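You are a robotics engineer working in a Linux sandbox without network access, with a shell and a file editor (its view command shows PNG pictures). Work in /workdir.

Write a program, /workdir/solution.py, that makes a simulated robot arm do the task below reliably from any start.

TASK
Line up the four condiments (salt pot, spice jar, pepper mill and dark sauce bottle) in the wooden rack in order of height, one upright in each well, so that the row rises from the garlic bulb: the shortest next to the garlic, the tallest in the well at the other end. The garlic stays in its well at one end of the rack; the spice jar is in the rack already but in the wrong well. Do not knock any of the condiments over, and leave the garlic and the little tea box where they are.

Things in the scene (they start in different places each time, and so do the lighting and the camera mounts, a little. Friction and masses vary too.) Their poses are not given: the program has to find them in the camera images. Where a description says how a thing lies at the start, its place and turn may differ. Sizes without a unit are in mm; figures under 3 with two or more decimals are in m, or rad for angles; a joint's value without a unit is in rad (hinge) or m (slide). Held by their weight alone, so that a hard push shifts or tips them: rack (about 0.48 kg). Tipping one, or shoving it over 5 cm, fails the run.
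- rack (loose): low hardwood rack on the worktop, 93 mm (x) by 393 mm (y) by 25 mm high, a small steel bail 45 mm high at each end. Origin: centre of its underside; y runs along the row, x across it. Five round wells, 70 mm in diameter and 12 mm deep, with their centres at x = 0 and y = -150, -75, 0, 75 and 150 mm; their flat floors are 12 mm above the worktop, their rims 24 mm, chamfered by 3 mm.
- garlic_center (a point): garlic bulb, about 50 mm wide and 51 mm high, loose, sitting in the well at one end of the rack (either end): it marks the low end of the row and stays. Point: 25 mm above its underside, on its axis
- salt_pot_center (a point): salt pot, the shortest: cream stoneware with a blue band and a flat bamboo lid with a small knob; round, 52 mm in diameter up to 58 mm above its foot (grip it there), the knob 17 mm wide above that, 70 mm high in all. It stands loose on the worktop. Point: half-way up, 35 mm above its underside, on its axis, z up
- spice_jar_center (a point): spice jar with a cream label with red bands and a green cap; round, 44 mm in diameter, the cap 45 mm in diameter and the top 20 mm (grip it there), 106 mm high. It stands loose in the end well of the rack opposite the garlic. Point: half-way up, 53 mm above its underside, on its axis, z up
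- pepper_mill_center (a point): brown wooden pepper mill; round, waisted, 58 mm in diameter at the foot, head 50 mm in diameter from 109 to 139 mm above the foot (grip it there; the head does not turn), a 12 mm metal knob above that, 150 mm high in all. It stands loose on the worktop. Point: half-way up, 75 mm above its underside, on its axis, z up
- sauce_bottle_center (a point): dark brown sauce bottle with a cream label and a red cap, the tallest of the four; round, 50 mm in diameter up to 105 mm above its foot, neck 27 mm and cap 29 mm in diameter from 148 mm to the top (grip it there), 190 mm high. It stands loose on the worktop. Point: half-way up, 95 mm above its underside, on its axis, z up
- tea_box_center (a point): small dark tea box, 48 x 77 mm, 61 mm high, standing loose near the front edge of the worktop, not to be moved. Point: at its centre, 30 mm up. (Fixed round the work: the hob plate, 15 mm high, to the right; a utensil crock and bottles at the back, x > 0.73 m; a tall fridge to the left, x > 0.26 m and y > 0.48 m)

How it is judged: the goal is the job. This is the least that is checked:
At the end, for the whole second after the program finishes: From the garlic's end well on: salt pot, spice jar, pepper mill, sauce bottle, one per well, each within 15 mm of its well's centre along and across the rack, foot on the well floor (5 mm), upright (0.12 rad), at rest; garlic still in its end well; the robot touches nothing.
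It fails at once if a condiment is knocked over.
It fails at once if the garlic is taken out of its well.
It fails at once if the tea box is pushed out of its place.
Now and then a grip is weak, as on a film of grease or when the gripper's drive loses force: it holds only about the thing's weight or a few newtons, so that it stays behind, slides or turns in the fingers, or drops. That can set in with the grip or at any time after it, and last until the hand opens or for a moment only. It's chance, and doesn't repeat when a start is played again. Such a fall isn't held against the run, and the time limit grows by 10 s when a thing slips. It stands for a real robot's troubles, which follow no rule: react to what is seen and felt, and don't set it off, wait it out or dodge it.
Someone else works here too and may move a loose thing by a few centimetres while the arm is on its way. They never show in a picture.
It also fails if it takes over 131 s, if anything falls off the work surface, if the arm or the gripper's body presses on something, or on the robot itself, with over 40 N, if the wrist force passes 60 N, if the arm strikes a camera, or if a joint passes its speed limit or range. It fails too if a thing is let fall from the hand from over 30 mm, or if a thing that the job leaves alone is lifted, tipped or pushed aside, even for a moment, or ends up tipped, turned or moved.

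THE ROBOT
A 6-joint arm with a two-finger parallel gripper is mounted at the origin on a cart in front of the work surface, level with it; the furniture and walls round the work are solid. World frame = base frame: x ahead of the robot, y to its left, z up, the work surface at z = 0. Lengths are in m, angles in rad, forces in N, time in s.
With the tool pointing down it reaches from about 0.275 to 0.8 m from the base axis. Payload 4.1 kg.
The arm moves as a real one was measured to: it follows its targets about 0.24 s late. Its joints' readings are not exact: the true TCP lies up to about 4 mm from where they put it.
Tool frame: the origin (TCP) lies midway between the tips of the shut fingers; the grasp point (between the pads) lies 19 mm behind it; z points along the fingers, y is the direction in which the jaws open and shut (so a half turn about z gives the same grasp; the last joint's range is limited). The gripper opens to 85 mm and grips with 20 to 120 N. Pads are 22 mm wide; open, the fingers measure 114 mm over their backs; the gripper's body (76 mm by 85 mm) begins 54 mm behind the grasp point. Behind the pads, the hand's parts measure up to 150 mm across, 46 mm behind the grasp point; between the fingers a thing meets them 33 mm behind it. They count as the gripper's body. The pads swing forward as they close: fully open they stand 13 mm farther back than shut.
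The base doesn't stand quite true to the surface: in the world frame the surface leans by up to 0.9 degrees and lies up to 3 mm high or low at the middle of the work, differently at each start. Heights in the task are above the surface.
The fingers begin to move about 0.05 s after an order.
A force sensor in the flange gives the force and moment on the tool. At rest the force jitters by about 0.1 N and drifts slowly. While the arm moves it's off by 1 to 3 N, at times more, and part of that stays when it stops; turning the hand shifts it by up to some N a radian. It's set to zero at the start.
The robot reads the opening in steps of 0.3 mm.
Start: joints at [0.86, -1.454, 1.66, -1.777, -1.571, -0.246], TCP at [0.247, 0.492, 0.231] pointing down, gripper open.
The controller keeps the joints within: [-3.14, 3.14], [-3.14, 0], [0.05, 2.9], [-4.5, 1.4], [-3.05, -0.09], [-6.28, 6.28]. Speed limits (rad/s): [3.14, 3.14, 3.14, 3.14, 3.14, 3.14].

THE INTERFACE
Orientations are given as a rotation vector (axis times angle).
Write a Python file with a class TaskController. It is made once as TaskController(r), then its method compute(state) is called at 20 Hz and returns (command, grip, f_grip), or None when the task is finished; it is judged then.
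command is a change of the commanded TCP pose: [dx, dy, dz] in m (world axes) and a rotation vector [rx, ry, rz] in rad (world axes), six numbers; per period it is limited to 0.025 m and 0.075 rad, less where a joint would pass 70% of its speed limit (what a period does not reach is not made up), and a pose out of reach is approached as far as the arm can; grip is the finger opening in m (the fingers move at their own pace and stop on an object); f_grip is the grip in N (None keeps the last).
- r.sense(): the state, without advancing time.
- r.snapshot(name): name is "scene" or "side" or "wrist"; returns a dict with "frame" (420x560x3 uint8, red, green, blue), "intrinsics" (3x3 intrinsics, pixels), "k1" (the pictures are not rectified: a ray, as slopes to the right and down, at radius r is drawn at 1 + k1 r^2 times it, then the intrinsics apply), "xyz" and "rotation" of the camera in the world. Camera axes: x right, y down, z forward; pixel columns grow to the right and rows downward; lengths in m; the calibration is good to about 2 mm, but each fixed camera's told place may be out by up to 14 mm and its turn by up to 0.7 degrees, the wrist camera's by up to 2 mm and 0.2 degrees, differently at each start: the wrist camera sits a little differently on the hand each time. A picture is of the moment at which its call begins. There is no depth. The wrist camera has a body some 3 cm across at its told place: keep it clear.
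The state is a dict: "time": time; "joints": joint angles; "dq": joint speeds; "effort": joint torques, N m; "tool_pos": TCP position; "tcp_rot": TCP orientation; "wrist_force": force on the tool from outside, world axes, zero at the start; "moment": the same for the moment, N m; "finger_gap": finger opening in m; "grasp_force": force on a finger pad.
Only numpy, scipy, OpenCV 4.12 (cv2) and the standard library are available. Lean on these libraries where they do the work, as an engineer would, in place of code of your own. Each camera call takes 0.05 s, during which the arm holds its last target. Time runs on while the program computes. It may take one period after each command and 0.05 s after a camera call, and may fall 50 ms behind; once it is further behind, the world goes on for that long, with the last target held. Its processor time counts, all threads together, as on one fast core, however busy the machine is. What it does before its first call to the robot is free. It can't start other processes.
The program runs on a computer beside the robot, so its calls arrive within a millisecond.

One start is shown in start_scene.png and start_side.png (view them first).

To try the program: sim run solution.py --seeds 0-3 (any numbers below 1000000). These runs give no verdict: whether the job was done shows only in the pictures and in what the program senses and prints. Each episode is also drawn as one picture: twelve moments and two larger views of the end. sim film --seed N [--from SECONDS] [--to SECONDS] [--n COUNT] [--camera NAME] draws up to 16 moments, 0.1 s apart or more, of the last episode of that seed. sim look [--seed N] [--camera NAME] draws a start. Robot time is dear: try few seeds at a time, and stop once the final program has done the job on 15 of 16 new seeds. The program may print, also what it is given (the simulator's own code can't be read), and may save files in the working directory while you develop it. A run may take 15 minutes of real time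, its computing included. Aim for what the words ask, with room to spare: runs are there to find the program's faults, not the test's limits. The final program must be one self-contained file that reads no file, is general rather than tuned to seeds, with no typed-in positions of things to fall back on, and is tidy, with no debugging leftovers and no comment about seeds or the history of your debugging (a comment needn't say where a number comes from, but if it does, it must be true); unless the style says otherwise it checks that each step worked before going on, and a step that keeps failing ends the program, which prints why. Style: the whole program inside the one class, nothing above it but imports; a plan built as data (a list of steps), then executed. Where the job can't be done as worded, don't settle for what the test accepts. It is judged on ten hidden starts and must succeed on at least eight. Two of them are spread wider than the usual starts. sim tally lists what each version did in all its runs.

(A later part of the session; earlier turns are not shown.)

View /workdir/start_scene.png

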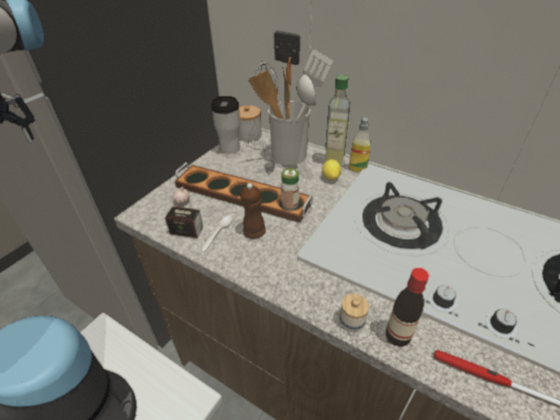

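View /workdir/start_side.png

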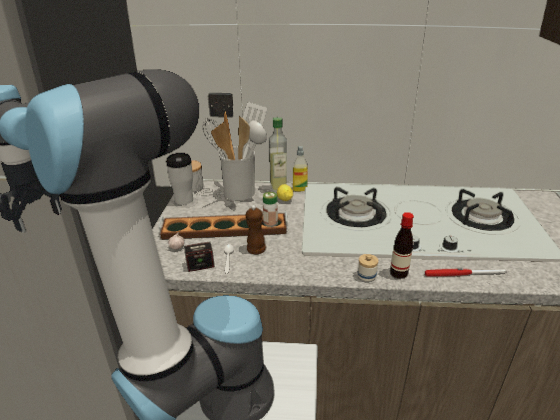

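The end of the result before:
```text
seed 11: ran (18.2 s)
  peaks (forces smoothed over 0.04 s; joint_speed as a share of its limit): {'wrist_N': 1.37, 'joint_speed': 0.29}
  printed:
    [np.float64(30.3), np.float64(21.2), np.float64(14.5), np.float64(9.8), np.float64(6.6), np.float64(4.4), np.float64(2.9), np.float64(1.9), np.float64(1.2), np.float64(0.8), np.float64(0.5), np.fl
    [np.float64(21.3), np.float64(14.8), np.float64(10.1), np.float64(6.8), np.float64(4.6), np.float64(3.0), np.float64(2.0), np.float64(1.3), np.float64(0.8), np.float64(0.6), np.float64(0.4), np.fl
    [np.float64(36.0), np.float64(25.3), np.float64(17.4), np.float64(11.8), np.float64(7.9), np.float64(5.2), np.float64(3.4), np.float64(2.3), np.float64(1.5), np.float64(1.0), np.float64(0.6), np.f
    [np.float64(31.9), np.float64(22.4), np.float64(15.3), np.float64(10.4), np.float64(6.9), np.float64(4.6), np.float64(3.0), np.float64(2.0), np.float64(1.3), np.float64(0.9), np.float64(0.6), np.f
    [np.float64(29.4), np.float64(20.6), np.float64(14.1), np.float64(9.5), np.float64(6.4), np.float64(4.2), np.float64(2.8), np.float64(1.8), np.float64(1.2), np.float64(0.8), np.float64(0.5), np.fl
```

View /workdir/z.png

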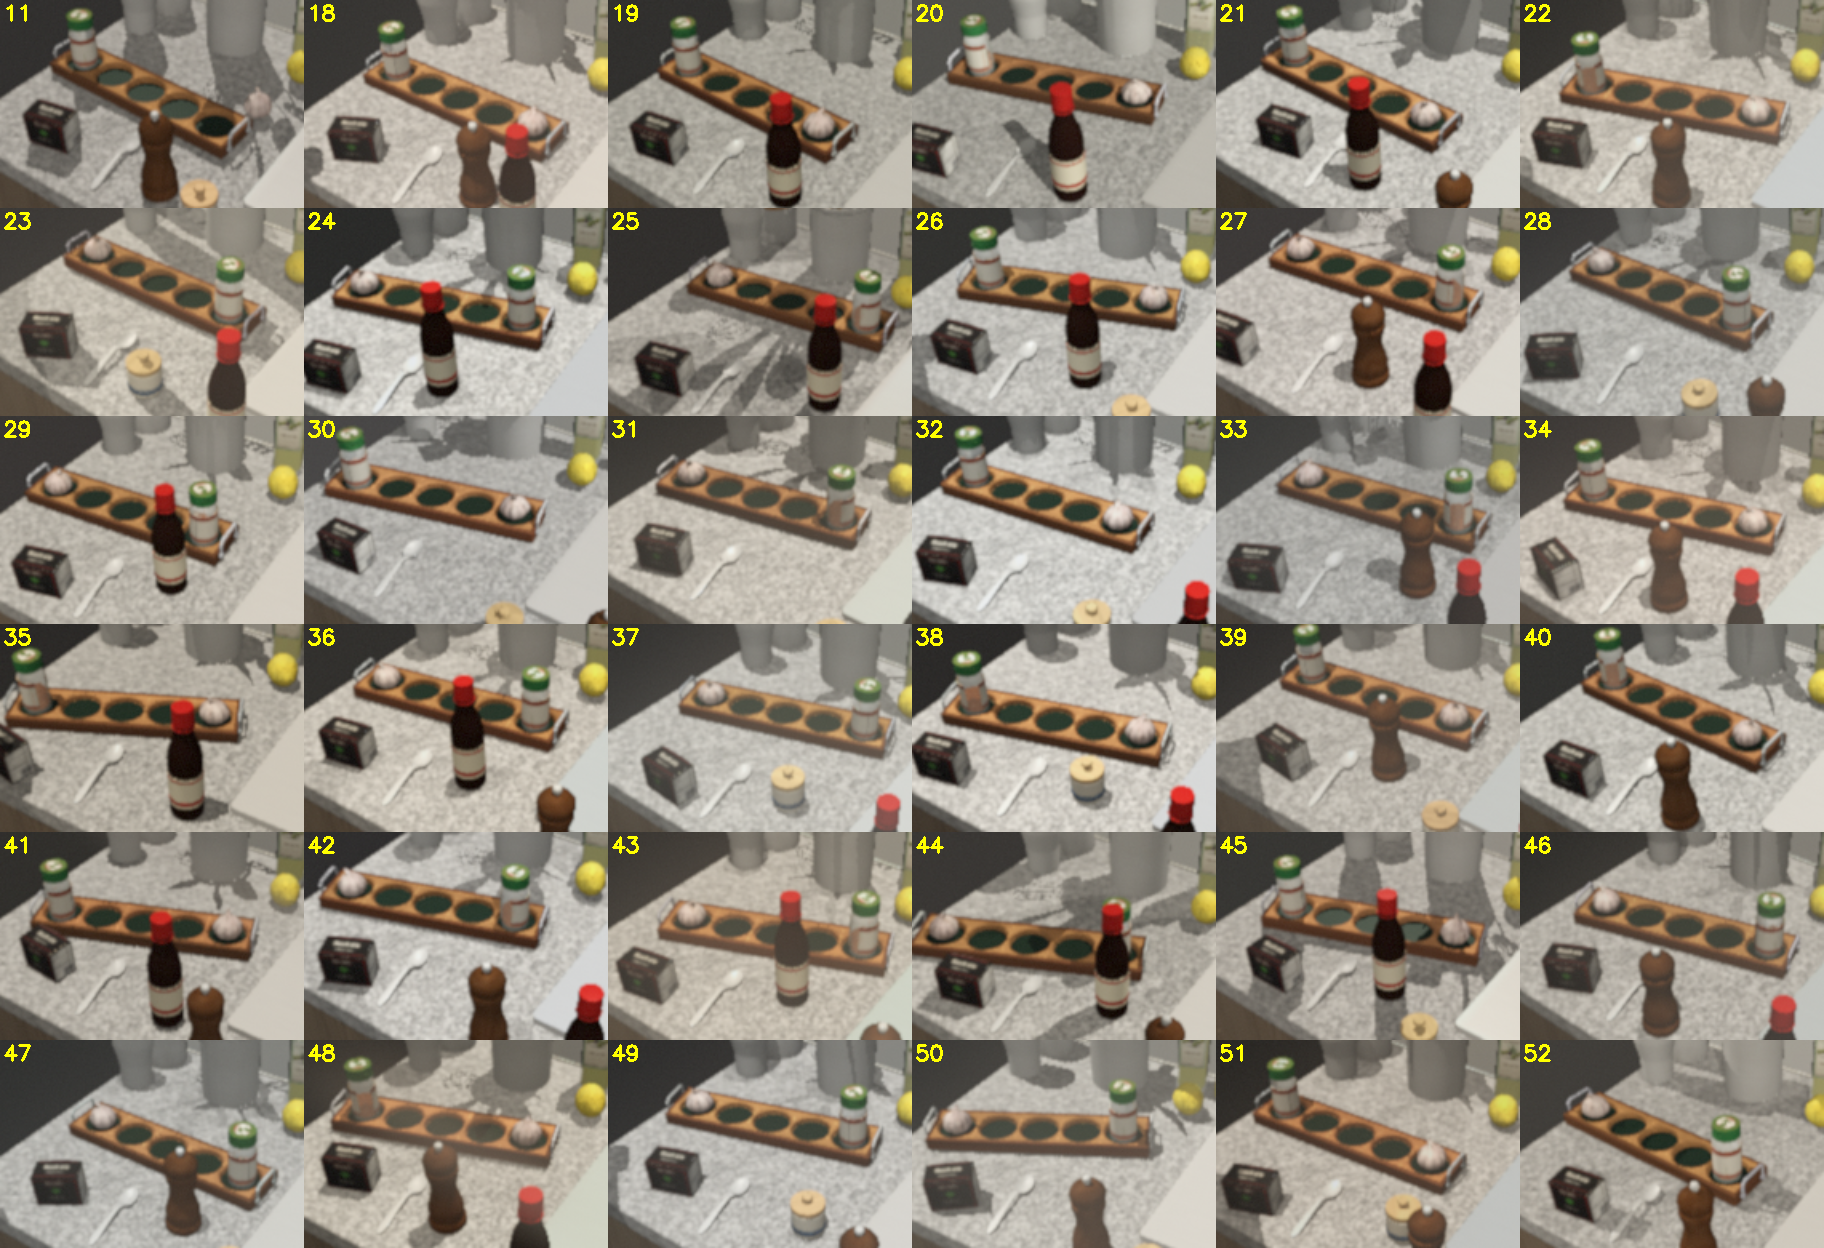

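```bash
cd /workdir; cat > dev/vis.py <<'E'
import itertools
from types import SimpleNamespace

import cv2
import numpy as np
from scipy.optimize import least_squares
from scipy.spatial.transform import Rotation


class TaskController:
    WELLS = np.array([[0.0, y, 0.012] for y in (-0.15, -0.075, 0.0, 0.075, 0.15)])
    # Colour classes: (low, high) of hue in degrees, saturation, and brightness relative to the worktop.
    COLOURS = {
        "red": ((-20, 10), (0.5, 2), (0.15, 9)),
        "green": ((62, 165), (0.35, 2), (0.13, 9)),
        "tan": ((30, 46), (0.22, 0.58), (0.4, 9)),
        "blue": ((195, 245), (0.2, 2), (0.12, 9)),
        "brown": ((10, 32), (0.3, 2), (0.08, 0.75)),
        "wood": ((10, 36), (0.28, 2), (0.12, 9)),
        "felt": ((60, 220), (-1, 2), (-1, 0.55)),
        "dark": ((-99, 399), (-1, 2), (-1, 0.3)),
        "pale": ((-99, 399), (-1, 0.25), (0.35, 9)),
    }
    # parts: convex pieces as (colour, colour around it, profile of (height, radius) in mm).
    CONDIMENTS = {
        "salt pot": dict(height=0.070, radius=0.026, width=0.052, grip=0.028, parts=[
            ("tan", None, [(52, 26), (58, 26)]),
            ("blue", None, [(14, 26), (20, 26)])]),
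        "spice jar": dict(height=0.106, radius=0.0225, width=0.045, grip=0.076, parts=[
            ("green", None, [(86, 22.5), (106, 22.5)])]),
        "pepper mill": dict(height=0.150, radius=0.029, width=0.050, grip=0.107, parts=[
            ("pale", "brown", [(139.8, 4.2), (141.7, 5.5), (144, 6), (146.3, 5.5), (148.2, 4.2), (150, 1)]),
            ("brown", None, [(103, 23), (118, 24.5), (124, 25), (130, 23.5), (136, 18)]),
            ("brown", None, [(1, 29), (10, 29), (30, 26)])]),
        "sauce bottle": dict(height=0.190, radius=0.025, width=0.029, grip=0.151, parts=[
            ("red", None, [(160, 15.5), (190, 14.5)]),
            ("dark", None, [(75, 25), (105, 25), (120, 22)]),
            ("dark", None, [(1, 25), (15, 25)])]),
    }

    def _build(self):
        self.things = {}
        for name, spec in self.CONDIMENTS.items():
            parts = [(colour, around, np.vstack([self._ring(r / 1000, z / 1000) for z, r in profile]))
                     for colour, around, profile in spec["parts"]]
            probes = []
            for colour, around, profile in spec["parts"]:
                z, r = np.array(profile[len(profile) // 2]) / 1000
                if colour != "blue" and profile[0][0] > 5:
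                    probes += [(colour, 1, self._ring(0.8 * r, z, 8)), (around or colour, 1 if around else -1, self._ring(r + 0.009, z, 8))]
            self.things[name] = SimpleNamespace(**{**spec, "name": name, "parts": parts, "probes": probes, "pose": None})
        wells = [w + self._ring(0.035, 0) for w in self.WELLS]
        side = np.array([[x, y, 0.024] for x in (-0.041, 0.041) for y in np.linspace(-0.185, 0.185, 7)])
        self.rack = SimpleNamespace(name="rack", pose=None,
            parts=[("wood", None, self._box((-0.0465, 0.0465), (-0.1965, 0.1965), (0, 0.025)))] + [("felt", "wood", w) for w in wells],
            probes=[("wood", 1, side), ("felt", 1, np.vstack([w + self._ring(0.028, 0.004, 3) for w in self.WELLS])),
                    ("wood", -1, np.array([[x, y, 0.02] for x in (-0.03, 0.03) for y in (-0.215, 0.215)]))])
        top = lambda x, y: np.array([[i * x, j * y, 0.061] for i in (-1, 0, 1) for j in (-1, 0, 1) if i or j])
        self.tea = SimpleNamespace(name="tea box", pose=None,
            parts=[("dark", None, self._box((-0.024, 0.024), (-0.0385, 0.0385), (0, 0.061)))],
            probes=[("dark", 1, top(0.015, 0.032)), ("dark", -1, top(0.04, 0.055))])

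    @staticmethod
    def _ring(radius, z, count=36):
        angle = np.linspace(0, 2 * np.pi, count, endpoint=False)
        return np.column_stack([radius * np.cos(angle), radius * np.sin(angle), np.full(count, z)])

    @staticmethod
    def _box(*spans):
        return np.array(list(itertools.product(*spans)), float)

    @staticmethod
    def _pose(position, rotvec):
        pose = np.eye(4)
        pose[:3, :3], pose[:3, 3] = cv2.Rodrigues(np.array(rotvec, float))[0], position
        return pose

    @staticmethod
    def _apply(pose, points):
        return points @ pose[:3, :3].T + pose[:3, 3]

    def _make_view(self, shot, state):
        rgb = cv2.GaussianBlur(shot["frame"].astype(np.float32), (0, 0), 0.8)
        sample = rgb[::6, ::6].reshape(-1, 3)
        black = 0.8 * np.percentile(sample, 1)
        level = sample.mean(axis=1)
        grey = sample[(np.ptp(sample, axis=1) < 0.3 * level) & (level > np.percentile(level, 60))]
        rgb = cv2.max(rgb - np.float32(black), 0.0) / (np.median(grey, axis=0) - black).astype(np.float32)
        hue, saturation, value = cv2.split(cv2.cvtColor(rgb, cv2.COLOR_RGB2HSV))
        hue[hue > 320] -= 360
        hsv = cv2.merge([hue, saturation, value])
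        view = SimpleNamespace(rgb=rgb, K=shot["intrinsics"], k1=shot["k1"], eye=np.array(shot["xyz"]),
            to_camera=np.linalg.inv(self._pose(shot["xyz"], shot["rotation"])), tool=self._pose(state["tool_pos"], state["tcp_rot"]),
            colour={name: cv2.inRange(hsv, *zip(*spans)) for name, spans in self.COLOURS.items()})
        half = state["finger_gap"] / 2
        tip = -0.013 * (half / 0.0425) ** 2 + 0.002
        hand = [self._box((-0.034, 0.034), (-0.045, 0.045), (-0.085, -0.078))]
        for s in (-1, 1):
            hand.append(self._box((-0.013, 0.013), (s * (half - 0.001), s * (half + 0.012)), (tip - 0.04, tip)))
            hand.append(np.vstack([self._box((-0.02, 0.02), (s * (half + 0.002), s * (half + 0.026)), (tip - 0.04,)),
                                   self._box((-0.022, 0.022), (s * 0.015, s * 0.07), (-0.078,))]))
        view.clear = np.full(hue.shape, 255, np.uint8)
        for points in hand:
            self._blank(view, view.clear, self._apply(view.tool, points))
        return view

    def _blank(self, view, mask, points):
        hull = cv2.convexHull(self._project(view, points).astype(np.int32))
        cv2.fillConvexPoly(mask, hull, 0)
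        cv2.polylines(mask, [hull], True, 0, 5)

    def _project(self, view, points):
        local = self._apply(view.to_camera, points)
        slope = local[..., :2] / np.maximum(local[..., 2:], 0.01)
        radius2 = np.minimum(slope[..., :1] ** 2 + slope[..., 1:] ** 2, 2.0)
        return slope * (1 + view.k1 * radius2) * np.diag(view.K)[:2] + view.K[:2, 2]

    @staticmethod
    def _sample(image, pixels):
        return cv2.remap(image, pixels.astype(np.float32), None, cv2.INTER_LINEAR)

    def _outline(self, view, pose, colour, points):
        """Points on a convex part's outline in the picture, with their pixels and outward normals."""
        if colour == "felt":
            outward = (points - points.mean(axis=0)) @ pose[:3, :3].T
            near = ((view.eye - self._apply(pose, points)) * outward).sum(axis=1) > 0
            points = points + np.outer(near, [0, 0, 0.009])
        pixels = self._project(view, self._apply(pose, points))
        hull = cv2.convexHull(pixels.astype(np.float32), returnPoints=False).ravel()
        hull = np.append(hull, hull[0])
        arc = np.r_[0, np.cumsum(np.linalg.norm(np.diff(pixels[hull], axis=0), axis=1))]
        at = np.linspace(0, arc[-1], int(np.clip(arc[-1] / 5, 16, 120)), endpoint=False)
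        points = np.column_stack([np.interp(at, arc, c) for c in points[hull].T])
        pixels = self._project(view, self._apply(pose, points))
        tangent = np.roll(pixels, -1, axis=0) - np.roll(pixels, 1, axis=0)
        normals = tangent[:, ::-1] * [1, -1] / (np.linalg.norm(tangent, axis=1, keepdims=True) + 1e-9)
        return points, pixels, normals

    def _edges(self, view, clear, thing, pose, reach):
        """Match the thing's visible outline to colour edges: rows of (point, pixel found, normal, offset)."""
        clear = clear.copy()
        steps = np.arange(-reach - 3, reach + 4)
        rows = []
        for colour, around, shape in thing.parts:
            points, pixels, normals = self._outline(view, pose, colour, shape)
            seen = self._sample(clear, pixels[:, None] + normals[:, None] * np.array([-3, 0, 3])[:, None]).min(axis=1) > 250
            if thing is not self.rack and around is None:
                self._blank(view, clear, self._apply(pose, shape))
            if not seen.any():
                continue
            points, pixels, normals = points[seen], pixels[seen], normals[seen]
            lines = pixels[:, None] + normals[:, None] * steps[:, None]
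            inside = self._sample(view.colour[colour], lines) / 255
            outside = self._sample(view.colour[around], lines) / 255 if around else 1 - inside
            outside *= self._sample(clear if around else view.clear, lines) > 250
            rgb = np.sqrt(self._sample(view.rgb, lines))
            slope = np.linalg.norm(rgb[:, 2:] - rgb[:, :-2], axis=2)
            match = (inside[:, :-6] + inside[:, 1:-5]) * (outside[:, 5:-1] + outside[:, 6:]) / 4
            best = np.argmax(match * slope[:, 2:-2] * (1 - 0.4 * np.abs(steps[3:-3]) / reach), axis=1)
            index = np.arange(len(best))
            before, peak, after = (slope[index, best + k] for k in (1, 2, 3))
            offset = best - reach + np.clip((after - before) / np.maximum(4 * peak - 2 * before - 2 * after, 1e-6), -1, 1)
            offset[match[index, best] < 0.4] = np.nan
            rows.append(np.column_stack([points, pixels + normals * offset[:, None], normals, offset]))
        return np.vstack(rows) if rows else np.empty((0, 8))

    def _clear_masks(self, thing, views):
        masks = [view.clear.copy() for view in views]
        return masks

    def _fit(self, thing, views, start, spread, reaches=(10, 5, 3)):
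        """Refine a pose on outline edges. Returns it, the share of the outline confirmed and that count."""
        masks = self._clear_masks(thing, views)
        spread = np.array(spread)
        pivot = self._apply(start, thing.parts[0][2].mean(axis=0))

        def posed(x):
            turn = self._pose((0, 0, 0), x[3:] * spread[3:])
            turn[:3, 3] = pivot + x[:3] * spread[:3] - turn[:3, :3] @ pivot
            return turn @ start

        def residuals(x):
            pose = posed(x)
            misses = np.concatenate([((self._project(view, self._apply(pose, e[:, :3])) - e[:, 3:5]) * e[:, 5:7]).sum(axis=1)
                      for view, e in zip(views, found)])
            return np.r_[0.5 * misses / (1 + (4 * misses / reach) ** 2) ** 0.3, x]

        x = np.zeros(6)
        for reach in reaches:
            found = [self._edges(view, mask, thing, posed(x), reach) for view, mask in zip(views, masks)]
            found = [e[np.isfinite(e[:, 7])] for e in found]
            x = least_squares(residuals, x, method="lm", max_nfev=40, ftol=1e-3).x
        offsets = np.concatenate([self._edges(view, mask, thing, posed(x), 3)[:, 7] for view, mask in zip(views, masks)])
        count = int((np.abs(offsets) < 2).sum())
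        return posed(x), count / max(len(offsets), 1), count

    def _search(self, thing, views, positions, turns):
        """Score poses by the colours at the thing's probe points; returns the best few, well apart."""
        scores = np.zeros((len(turns), len(positions)))
        for k, turn in enumerate(turns):
            for colour, sign, points in thing.probes:
                world = (positions[:, None] + points @ turn.T).astype(np.float32)
                hits = seen = 0
                for view in views:
                    pixels = self._project(view, world)
                    clear = self._sample(view.clear, pixels) / 255
                    hits += (clear * self._sample(view.colour[colour], pixels)).sum(axis=1) / 255
                    seen += clear.sum(axis=1)
                scores[k] += sign * hits / (seen + 0.3 * len(points))
        poses = []
        for _ in range(3):
            k, i = np.unravel_index(scores.argmax(), scores.shape)
            pose = np.eye(4)
            pose[:3, :3], pose[:3, 3] = turns[k], positions[i]
            poses.append((pose, scores[k, i]))
            scores[:, np.linalg.norm(positions - positions[i], axis=1) < 0.03] = -9
        return poses
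E
cat > dev/t1.py <<'E'
import sys,pickle,glob,time;sys.path.insert(0,'dev')
from vis import *
np.set_printoptions(precision=4,suppress=True)
C=TaskController();C._build()
def state(s):
    Rc=Rotation.from_rotvec(s['rotation']).as_matrix(); Rt=Rc@np.array([[0,-.9645,-.2642],[1,0,0],[0,-.2642,.9645]]).T
    return dict(tool_pos=s['xyz']-Rt@[.0667,.0164,-.1426],tcp_rot=Rotation.from_matrix(Rt).as_rotvec(),finger_gap=.085)
def grid(x,y,st): return C._box(np.arange(*x,st),np.arange(*y,st),(0,))
def yaws(a): return Rotation.from_euler('z',np.array(a)[:,None]).as_matrix()
for k,f in enumerate(sorted(glob.glob('dev/d_*.pkl'))):
    D=pickle.load(open(f,'rb'))[3:11]
    t=time.time();V=[C._make_view(s,state(s)) for n,s in D];print('view',(time.time()-t)/8)
    I=[cv2.resize(np.where(v.clear[...,None]>0,s['frame'][...,::-1],s['frame'][...,::-1]//2+np.uint8([80,0,0])),None,fx=2,fy=2,interpolation=cv2.INTER_CUBIC) for (n,s),v in zip(D,V)]
    for th in [C.rack,C.tea,*C.things.values()]:
        t=time.time()
        if th is C.rack: P=C._search(th,V[:2],grid((.5,.72),(0,.28),.01),yaws(np.arange(-.6,.61,.05)))
        elif th is C.tea: P=C._search(th,V[:2],grid((.37,.56),(.1,.4),.008),yaws(np.arange(0,3.1,.26)))
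        else: P=C._search(th,V[:4],grid((.35,.73),(-.5,.38),.006),yaws([0]))
        t1=time.time()
        r=[C._fit(th,V[:4],p,[.02,.02,.008,.01,.01,.1]) for p,s in P]
        print(th.name,'%.2f %.2f'%(t1-t,time.time()-t1),[(round(s,2),round(a[1],2),a[2]) for (p,s),a in zip(P,r)])
        p=max(r,key=lambda a:a[1]*a[2])[0]
        p,q,n=C._fit(th,V,p,[.02,.02,.008,.01,.01,.1]);print('   ',p[:3,3],p[:2,2],q,n);th.pose=p
        for v,im in zip(V,I):
            p1,q,n=C._fit(th,[v],p,[.02,.02,.008,.003,.003,.1])
            if n>20: print('          ',(p1[:3,3]-p[:3,3])*1e3,round(q,2),n)
            for col,ar,sh in th.parts:
                for u in C._outline(v,p,col,sh)[1]:
                    if abs(u).max()<2000: cv2.circle(im,tuple(int(x) for x in (u*2+.5)*4),4,(255,255,0),-1,cv2.LINE_AA,2)
    cv2.imwrite(f'z{k}.png',cv2.vconcat([cv2.hconcat([I[0],I[2]]),cv2.hconcat([I[5],I[6]])]))
E
OMP_NUM_THREADS=1 python3 dev/t1.py
```

View /workdir/z0.png

```text
view 0.019194871187210083
rack 0.07 0.11 [(np.float64(1.38), 0.74, 387), (np.float64(1.33), 0.58, 313), (np.float64(1.1), 0.76, 319)]
    [ 0.6294  0.1345 -0.0019] [0.0138 0.0143] 0.6406966086159487 699
           [-0.9119  0.1947 -3.5231] 0.93 200
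           [ 1.6047  0.6453 -5.6739] 0.83 175
           [ 4.485  -0.5395 -5.0812] 0.72 72
           [ 5.5396 -1.7788 -5.7025] 0.77 111
           [ 0.6724  0.4287 -5.5914] 0.66 148
           [-1.8181  0.7809 -2.1535] 0.74 153
tea box 0.02 0.06 [(np.float64(0.62), 0.36, 29), (np.float64(0.35), 0.16, 14), (np.float64(0.32), 0.08, 6)]
    [ 0.4189  0.2196 -0.003 ] [ 0.0004 -0.0014] 0.2805755395683453 39
           [-3.6397 -2.8085 -8.9594] 0.59 33
           [-15.9518  -3.8894  -4.1963] 0.56 22
salt pot 0.04 0.06 [(np.float64(0.75), 0.69, 42), (np.float64(0.21), 0.14, 5), (np.float64(0.18), 0.05, 3)]
    [ 0.4058 -0.2414 -0.0039] [-0.0008 -0.0021] 0.7747747747747747 86
           [ 0.5947 -0.0171 -1.9212] 1.0 34
           [-1.0947 -1.4471 -3.7459] 0.86 42
spice jar 0.04 0.06 [(np.float64(0.74), 0.87, 59), (np.float64(0.29), 0.16, 9), (np.float64(0.22), 0.13, 9)]
    [ 0.6303 -0.0166  0.0102] [-0.0001  0.    ] 0.8103448275862069 94
           [-2.1091  1.2961 -0.1495] 0.93 27
           [ 1.2072 -0.0191 -1.4379] 1.0 39
           [ 0.3858 -0.2884 -0.9623] 0.97 29
pepper mill 0.07 0.08 [(np.float64(1.92), 0.68, 100), (np.float64(1.58), 0.14, 8), (np.float64(1.43), 0.16, 10)]
    [0.4313 0.0191 0.0005] [-0.0031 -0.0085] 0.5806451612903226 162
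           [-2.2296 -0.046  -5.8274] 0.77 60
           [ 1.7516 -0.7022 -0.3095] 0.62 37
           [-0.3715 -1.0265 -5.3355] 0.74 53
           [-0.6912  0.5542  0.0399] 0.61 37
sauce bottle 0.08 0.08 [(np.float64(1.34), 0.64, 58), (np.float64(0.7), 0.32, 19), (np.float64(0.58), 0.25, 23)]
    [ 0.4194 -0.1516 -0.0021] [0.0063 0.0076] 0.6298342541436464 114
           [-2.6035 -3.1754 -8.7711] 0.75 49
           [-0.0585 -0.3381 -1.781 ] 0.92 65
view 0.013934463262557983
rack 0.07 0.11 [(np.float64(1.41), 0.71, 384), (np.float64(1.28), 0.56, 317), (np.float64(1.27), 0.73, 319)]
    [0.5969 0.1324 0.0007] [0.0026 0.0111] 0.6456483126110124 727
           [-1.3181  0.1882 -3.1835] 0.89 201
           [ 0.5848  1.1064 -3.9344] 0.75 163
           [ 2.8127 -0.2425 -4.2366] 0.78 78
           [ 4.667  -1.4457 -5.989 ] 0.76 115
           [ 0.0197  0.7605 -4.2206] 0.66 149
           [-1.52    0.7216 -1.3942] 0.71 147
tea box 0.02 0.05 [(np.float64(0.57), 0.47, 27), (np.float64(0.37), 0.34, 20), (np.float64(0.34), 0.13, 7)]
    [0.4514 0.2578 0.0035] [ 0.0027 -0.0031] 0.2975206611570248 36
           [ 1.3386 -4.7404 -6.7752] 0.47 27
salt pot 0.04 0.07 [(np.float64(0.49), 0.62, 48), (np.float64(0.13), 0.06, 2), (np.float64(0.13), 0.11, 4)]
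    [ 0.4452 -0.0481  0.0008] [ 0.0013 -0.0005] 0.6212121212121212 82
           [ 0.2433  0.2385 -1.1674] 1.0 35
           [-0.2495 -1.2882 -3.0306] 0.8 33
spice jar 0.03 0.06 [(np.float64(0.69), 0.88, 63), (np.float64(0.16), 0.03, 2), (np.float64(0.16), 0.06, 4)]
    [ 0.5934 -0.017   0.014 ] [-0.0007 -0.0011] 0.8705035971223022 121
           [-1.5854  0.039  -3.146 ] 0.97 32
           [ 1.1682  0.0102 -2.1695] 1.0 39
           [ 0.554  -0.2615 -0.8839] 1.0 49
pepper mill 0.07 0.07 [(np.float64(1.95), 0.81, 58), (np.float64(1.41), 0.07, 10), (np.float64(1.3), 0.2, 14)]
    [ 0.432  -0.364  -0.0049] [ 0.0036 -0.0081] 0.7916666666666666 57
           [-0.0225 -0.1528 -0.5009] 0.79 57
sauce bottle 0.07 0.07 [(np.float64(1.18), 0.68, 54), (np.float64(0.73), 0.22, 13), (np.float64(0.62), 0.23, 15)]
    [ 0.4007 -0.2399  0.0007] [0.0197 0.0084] 0.7046979865771812 105
           [-0.1602  0.1699 -1.6009] 0.88 46
           [-1.241  -2.7673 -6.7837] 0.72 51
view 0.012740284204483032
rack 0.07 0.13 [(np.float64(1.26), 0.66, 344), (np.float64(1.1), 0.56, 295), (np.float64(1.03), 0.46, 231)]
    [ 0.6384  0.1378 -0.0042] [0.0058 0.0077] 0.6067632850241546 628
           [-0.654  -0.7487 -2.2118] 0.83 181
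           [ 1.564  -0.3667 -3.7432] 0.77 165
           [ 6.1592  0.0785 -3.0764] 0.55 46
           [ 5.721  -0.4439 -1.4186] 0.75 51
           [ 1.0966  0.3344 -3.8646] 0.71 156
           [-1.1185  0.5915 -1.5592] 0.67 149
tea box 0.02 0.06 [(np.float64(0.64), 0.42, 32), (np.float64(0.38), 0.34, 22), (np.float64(0.35), 0.1, 8)]
    [0.4231 0.22   0.0001] [0.0024 0.0001] 0.26515151515151514 35
           [ 1.1277 -3.2896 -3.9068] 0.44 25
salt pot 0.04 0.07 [(np.float64(0.87), 0.67, 52), (np.float64(0.25), 0.09, 3), (np.float64(0.13), 0.07, 5)]
    [ 0.419  -0.1976  0.0011] [ 0.0006 -0.0005] 0.7983193277310925 95
           [-2.1258 -3.0911 -5.8623] 0.79 30
           [ 0.8385  0.8418 -5.6095] 0.92 33
           [-0.4341 -0.882  -4.0409] 0.98 41
spice jar 0.04 0.06 [(np.float64(0.75), 0.65, 34), (np.float64(0.26), 0.06, 4), (np.float64(0.15), 0.06, 3)]
    [ 0.7011 -0.0005  0.0077] [-0.0004  0.0002] 0.6438356164383562 47
           [ 0.548  -0.5847 -1.4373] 0.65 22
pepper mill 0.07 0.09 [(np.float64(2.15), 0.62, 82), (np.float64(1.46), 0.18, 22), (np.float64(1.32), 0.15, 24)]
    [0.5127 0.0269 0.0009] [0.0103 0.0119] 0.6209150326797386 190
           [-1.2706 -0.6823 -6.9683] 0.83 60
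           [ 1.579  -0.3323 -0.4834] 0.7 35
           [ 1.706  -0.56   -4.4274] 0.81 73
           [-2.1071 -0.2167 -5.1798] 0.8 66
sauce bottle 0.07 0.08 [(np.float64(1.23), 0.71, 36), (np.float64(0.58), 0.11, 10), (np.float64(0.46), 0.31, 14)]
    [ 0.4207 -0.3947 -0.0118] [0.0055 0.0064] 0.6938775510204082 34
           [-0.15   -0.6463 -1.7143] 0.69 34
view 0.012800127267837524
rack 0.07 0.12 [(np.float64(1.38), 0.68, 342), (np.float64(1.13), 0.71, 271), (np.float64(1.01), 0.43, 241)]
    [ 0.6081  0.1615 -0.0084] [-0.0017  0.0181] 0.5931232091690545 621
           [-1.0135 -0.2907 -2.8937] 0.77 184
           [ 1.1066 -0.4655 -4.8982] 0.83 158
           [  7.2533  -0.4274 -12.1398] 1.0 73
           [ 7.183  -1.6776 -8.0986] 0.83 102
           [ 0.2659 -0.0296 -4.0107] 0.79 161
           [-1.8357 -0.8307 -1.2545] 0.68 146
tea box 0.02 0.05 [(np.float64(0.58), 0.33, 25), (np.float64(0.42), 0.2, 20), (np.float64(0.33), 0.19, 21)]
    [ 0.4386  0.222  -0.0125] [ 0.0009 -0.002 ] 0.2945205479452055 43
           [-2.7484 -2.8932 -7.9762] 0.57 31
           [-2.5269 -1.6421 -7.8021] 0.46 27
salt pot 0.03 0.05 [(np.float64(0.86), 0.82, 56), (np.float64(0.27), 0.08, 1), (np.float64(0.18), 0.08, 1)]
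    [ 0.4349 -0.0717 -0.0029] [-0.0002 -0.0017] 0.8273381294964028 115
           [-1.1532  1.6451 -0.3384] 0.74 26
           [ 0.1229 -0.2308 -1.9359] 0.94 32
           [ 1.1957  0.0453 -0.7901] 1.0 23
           [-0.808  -1.0619 -2.6664] 0.82 40
spice jar 0.04 0.05 [(np.float64(0.73), 0.83, 25), (np.float64(0.37), 0.2, 2), (np.float64(0.37), 0.31, 21)]
    [0.6159 0.3136 0.0064] [ 0.     -0.0006] 0.9285714285714286 52
           [ 0.1644 -0.3676 -0.171 ] 0.9 28
           [-0.114   0.1783  0.0048] 0.96 25
pepper mill 0.07 0.09 [(np.float64(2.23), 0.66, 95), (np.float64(1.45), 0.08, 9), (np.float64(1.35), 0.23, 13)]
    [ 0.4491  0.0117 -0.0036] [0.0087 0.0142] 0.7072243346007605 186
           [-1.8908 -0.5257 -5.7393] 0.79 60
           [ 1.3001 -0.0886 -2.7198] 0.8 48
           [-0.159  -0.6683 -5.7155] 1.0 68
           [-1.1359  0.2676 -0.0131] 0.6 32
sauce bottle 0.07 0.07 [(np.float64(1.25), 0.82, 50), (np.float64(0.67), 0.43, 23), (np.float64(0.58), 0.36, 32)]
    [ 0.4312 -0.2689  0.0017] [0.0074 0.0224] 0.6509433962264151 69
           [-0.4392 -0.2735 -3.4478] 0.82 41
           [-0.968  -3.8255 -3.1975] 0.63 27
```

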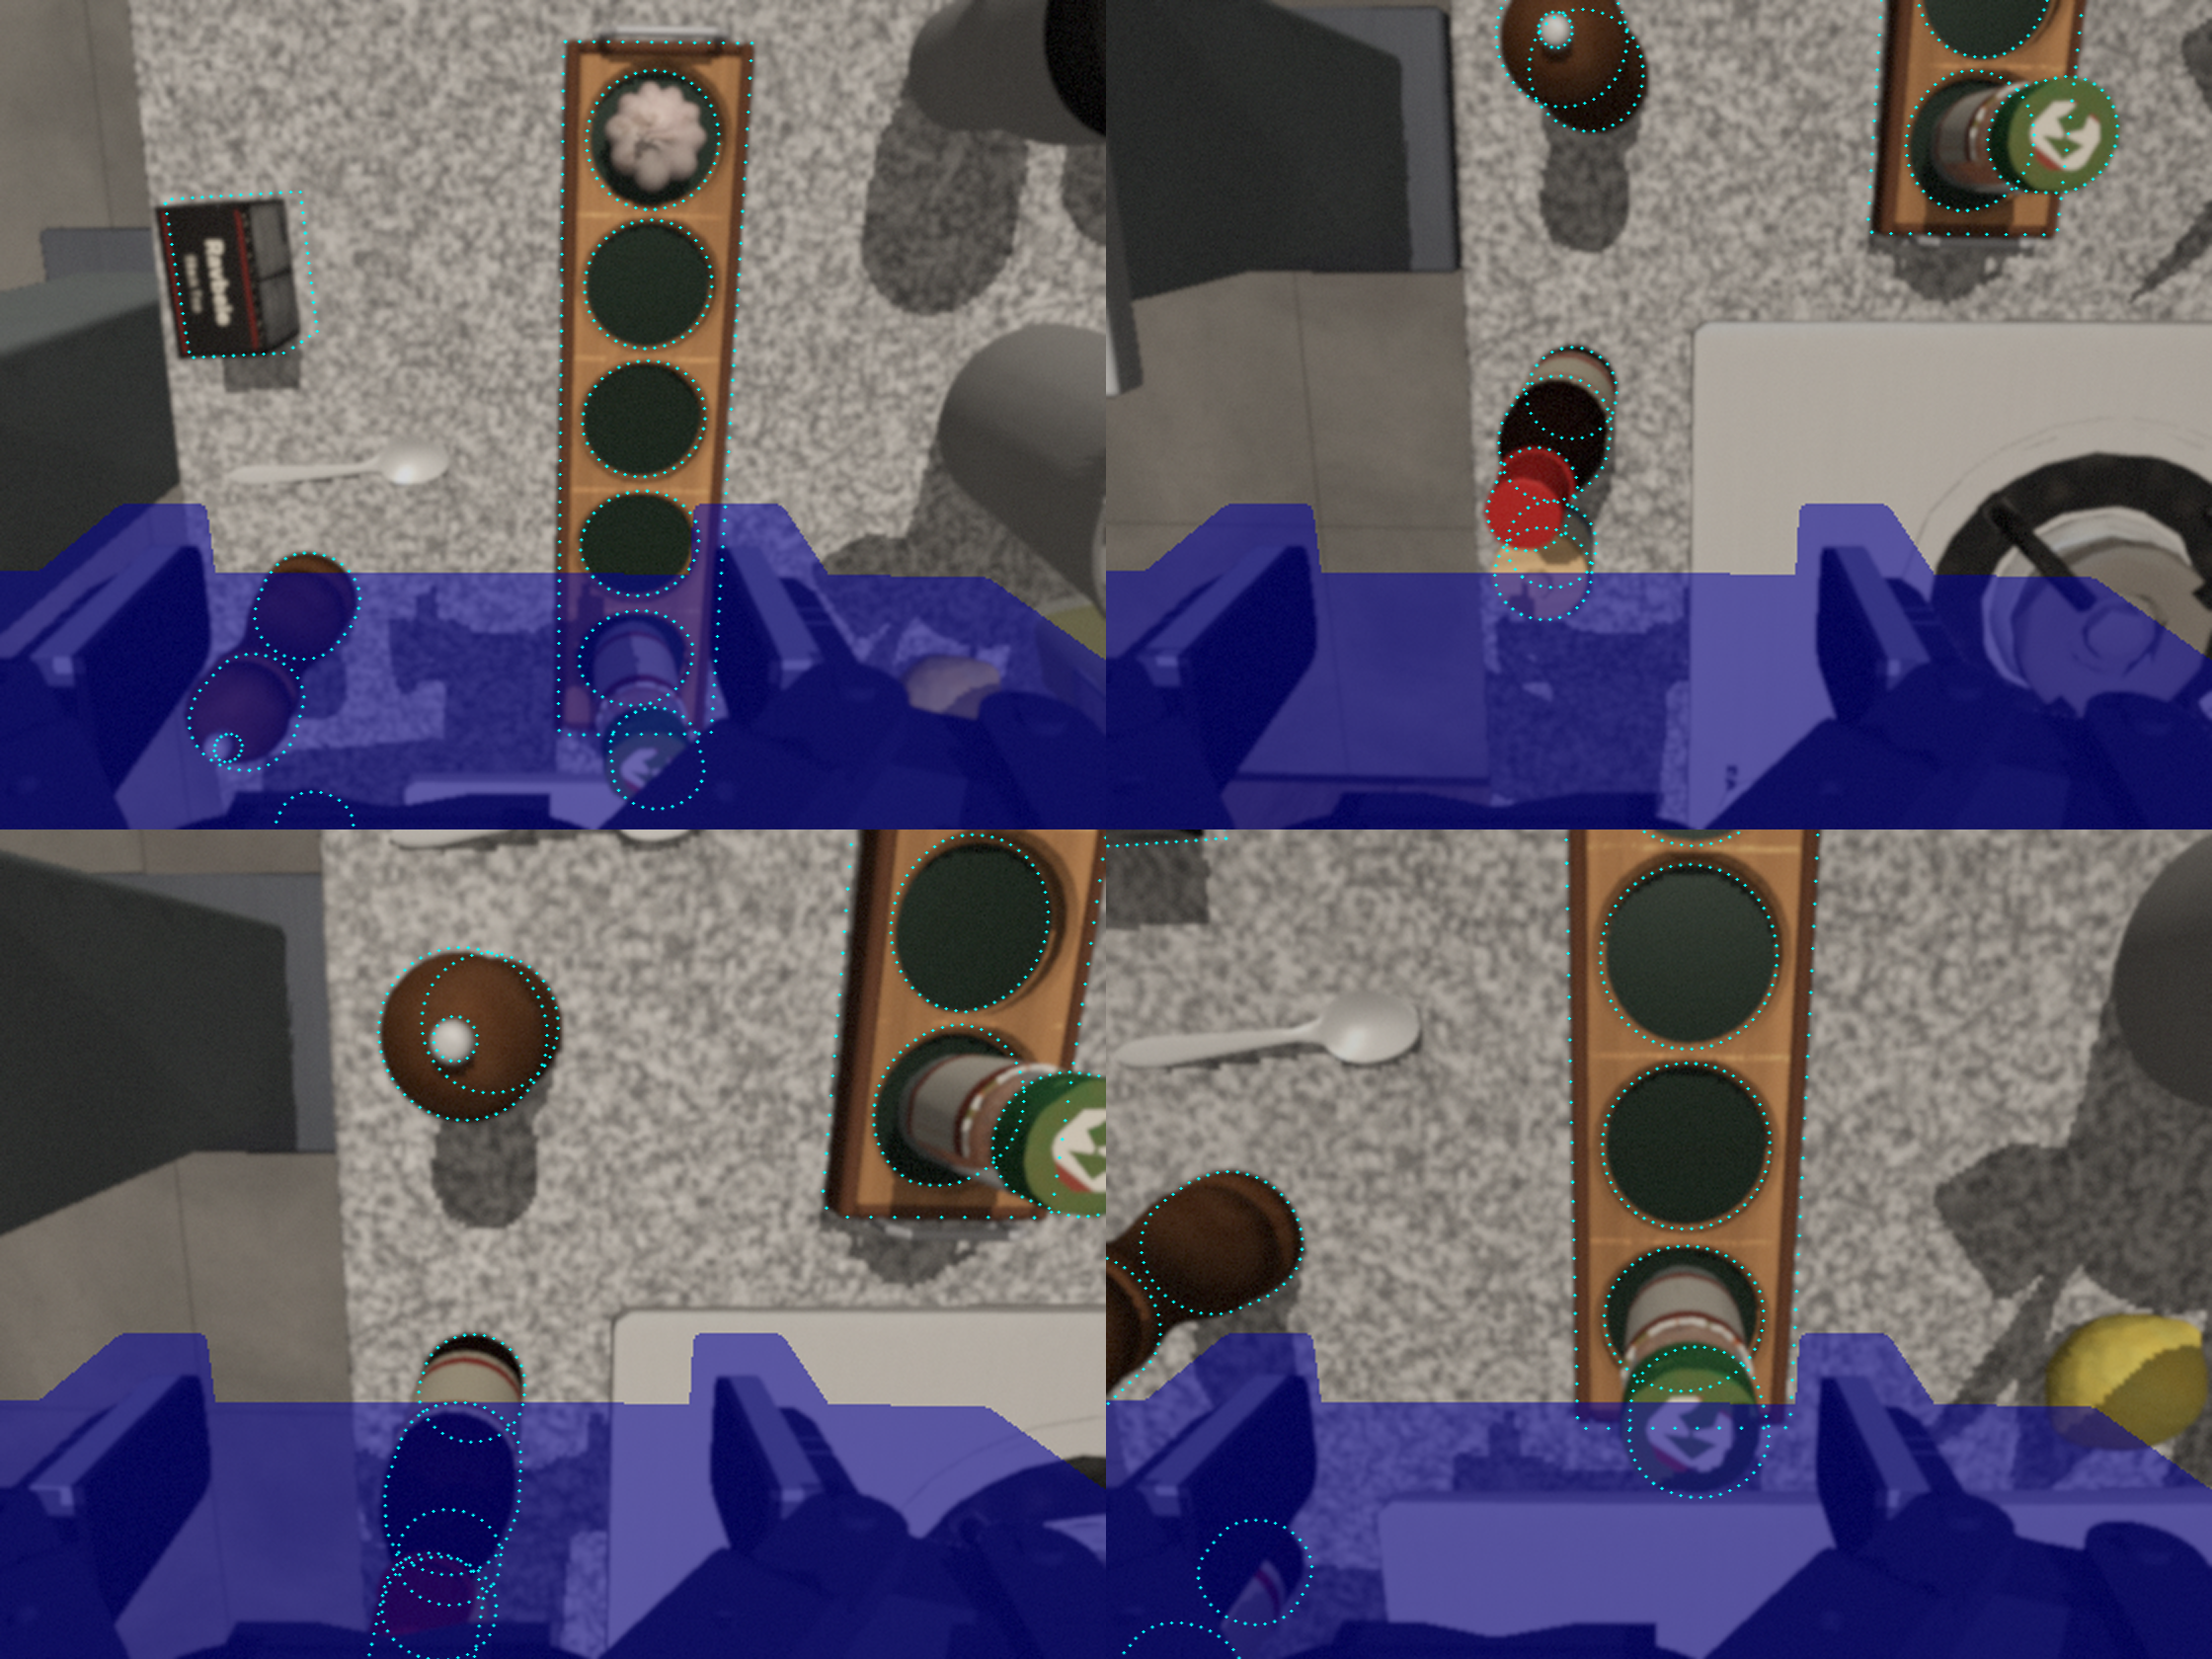

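```bash
cd /workdir; cat > dev/cal.py <<'E'
import sys,pickle,glob,time;sys.path.insert(0,'dev')
from vis import *
from scipy.optimize import minimize
np.set_printoptions(precision=4,suppress=True)
C=TaskController();C._build()
def state(s):
    Rc=Rotation.from_rotvec(s['rotation']).as_matrix(); Rt=Rc@np.array([[0,-.9645,-.2642],[1,0,0],[0,-.2642,.9645]]).T
    return dict(tool_pos=s['xyz']-Rt@[.0667,.0164,-.1426],tcp_rot=Rotation.from_matrix(Rt).as_rotvec(),finger_gap=.085)
def grid(x,y,st): return C._box(np.arange(*x,st),np.arange(*y,st),(0,))
def yaws(a): return Rotation.from_euler('z',np.array(a)[:,None]).as_matrix()
S=[]
for f in sorted(glob.glob('dev/d_*.pkl')):
    D=pickle.load(open(f,'rb'))[3:12]; V=[C._make_view(s,state(s)) for n,s in D]
    for v in V:
        v.clear[:]=255
        for P in ([(0,300),(95,268),(115,275),(115,340),(60,420),(0,420)],[(352,268),(390,270),(440,325),(560,340),(560,420),(290,420),(352,360)],[(0,390),(560,390),(560,420),(0,420)]): cv2.fillPoly(v.clear,[np.array(P)],0)
    S.append(V)
rev=lambda pr: np.vstack([C._ring(r/1e3,z/1e3) for z,r in pr])
M={'rack':([33.7,12,46.5,196.5],lambda a:[("wood",None,C._box((-a[2]/1e3,a[2]/1e3),(-a[3]/1e3,a[3]/1e3),(0,.025)))]+[("felt","wood",w+C._ring(a[0]/1e3,(a[1]-12)/1e3)) for w in C.WELLS]),
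'salt pot':([52,25.5,14,20,26],lambda a:[("tan",None,rev([(a[0],a[1]),(58,a[1])])),("blue",None,rev([(a[2],a[4]),(a[3],a[4])]))]),
'spice jar':([86,22.5,22.5],lambda a:[("green",None,rev([(a[0],a[1]),(106,a[2])]))]),
'pepper mill':([6,23,24.5,24.5,23,17,29,28,25],lambda a:[("pale","brown",rev([(150-a[0]+a[0]*np.sin(t),a[0]*np.cos(t)) for t in (-.8,-.4,0,.4,.8,1.3)])),("brown",None,rev(zip((103,118,124,130,136),a[1:6]))),("brown",None,rev(zip((1,10,30),a[6:9])))]),
'sauce bottle':([160,15.5,14.5,75,25,22,25,15],lambda a:[("red",None,rev([(a[0],a[1]),(190,a[2])])),("dark",None,rev([(a[3],a[4]),(105,a[4]),(120,a[5])])),("dark",None,rev([(1,a[6]),(a[7],a[6])]))])}
name=sys.argv[1];a0,mk=M[name]; th=C.rack if name=='rack' else C.things[name]; th.parts=mk(a0)
P=[]
for V in S:
    c=C._search(th,V[:2],grid((.5,.72),(0,.28),.01),yaws(np.arange(-.6,.61,.05))) if name=='rack' else C._search(th,V[:4],grid((.35,.73),(-.5,.38),.006),yaws([0]))
    P.append(max([C._fit(th,V,p,[.02,.02,.008,.01,.01,.1]) for p,s in c],key=lambda a:a[2])[0])
def cost(a,pr=False):
    th.parts=mk(a);o=[]
    for V,p in zip(S,P):
        p=C._fit(th,V,p,[.02,.02,.008,.005,.005,.1],(4,3))[0]
        o+=[C._edges(v,v.clear,th,p,4)[:,7] for v in V]
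        if pr: print(p[:3,3],p[:2,2],[round(1e3*(C._fit(th,[v],p,[.02,.02,.02,.003,.003,.1])[0][2,3]-p[2,3]),1) for v,e in zip(V,o[-9:]) if len(e)>35])
    o=np.concatenate(o);return np.mean(np.log1p(np.nan_to_num(o,nan=3)**2/.5))+.002*np.sum((np.array(a)-a0)**2)*.1
r=minimize(cost,a0,method='Nelder-Mead',options=dict(maxfev=250,initial_simplex=np.vstack([a0,a0+np.diag([(-.7 if 5<x<50 and i not in () else 3) for i,x in enumerate(a0)])])))
print(name,cost(a0),cost(r.x,True),r.x)
E
for n in rack "salt pot" "spice jar" "pepper mill" "sauce bottle"; do OMP_NUM_THREADS=1 OPENBLAS_NUM_THREADS=1 python3 dev/cal.py "$n" > "dev/cal_$n.txt" 2>&1 & done; wait; cat dev/cal_*.txt | sed 's/np.float64//g'
```

```text
[ 0.4301  0.0192 -0.0003] [-0.0017 -0.0098] [(-4.4), (1.5), (6.2), (5.5), (-0.4), (0.3)]
[ 0.4311 -0.363   0.0014] [ 0.0103 -0.0039] [(3.9), (-3.7)]
[0.5118 0.0272 0.002 ] [0.0101 0.0168] [(-4.3), (-0.1), (2.8), (1.8), (0.1), (-0.5)]
[ 0.4483  0.0119 -0.0018] [0.0127 0.014 ] [(-5.4), (-0.9), (2.3), (2.7), (-2.3), (-1.3)]
pepper mill 1.755214423120568 1.6263050115638242 [ 6.1572 23.662  24.423  23.9661 21.3311 16.4588 28.7711 27.8288 26.8585]
[0.6288 0.1353 0.0006] [-0.0027  0.0065] [(-0.7), (-2.3), (-4.9), (-1.0), (-1.9), (0.7), (-0.7)]
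[0.5962 0.1332 0.0043] [-0.0041  0.0026] [(-1.2), (-3.4), (-4.0), (-1.5), (-1.6), (0.9), (-1.4)]
[ 0.6379  0.1387 -0.0001] [0.0014 0.0023] [(-1.5), (-2.3), (-7.2), (-0.7), (-2.1), (-0.5), (-0.7)]
[ 0.6074  0.162  -0.0051] [-0.0092  0.0181] [(-0.9), (-1.9), (-7.1), (-2.5), (-1.6), (0.4), (-0.1)]
rack 1.3465054847474145 1.3039095523509088 [ 33.3481  11.234   46.0732 195.7553]
[ 0.4056 -0.2413 -0.0033] [-0.0012 -0.0027] [(-2.9), (-3.4)]
[ 0.4451 -0.0479  0.0014] [ 0.0012 -0.0024] [(1.7), (-2.5), (3.1)]
[ 0.4183 -0.1977  0.0008] [0.0033 0.0005] [(-9.4), (-7.3), (-2.9), (4.0)]
[ 0.4347 -0.0716 -0.0023] [ 0.0003 -0.0012] [(-1.1), (-2.3), (-0.8)]
salt pot 1.6412183358403531 1.577806208310268 [51.1548 25.8155 13.7217 19.5054 25.8982]
[ 0.4173 -0.1503  0.0005] [0.0141 0.0001] [(-1.2), (-0.3), (7.2), (-1.5), (-0.9)]
[ 0.4018 -0.2391  0.0041] [0.009  0.0071] [(-2.4), (5.8), (0.2)]
[ 0.4209 -0.3892  0.005 ] [0.0112 0.0082] [(-1.5)]
[ 0.4311 -0.2694 -0.0014] [-0.0018  0.0205] [(-5.4), (9.6), (-0.0)]
sauce bottle 1.8488428760556235 1.2573232540359285 [156.8787  15.749   12.9195  81.7197  23.9351  21.4634  24.442   15.9196]
[ 0.6281 -0.0153  0.0101] [-0.0003 -0.0013] [(-0.2), (1.4)]
[ 0.5921 -0.0162  0.0135] [-0.001  -0.0016] [(-0.4), (0.9), (0.4), (0.5)]
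[ 0.7007 -0.0003  0.0083] [-0.0001  0.0004] []
[0.6158 0.3135 0.006 ] [ 0.0003 -0.0008] []
spice jar 1.4136460340887866 1.4052800033359132 [86.0444 22.2799 22.4377]
```

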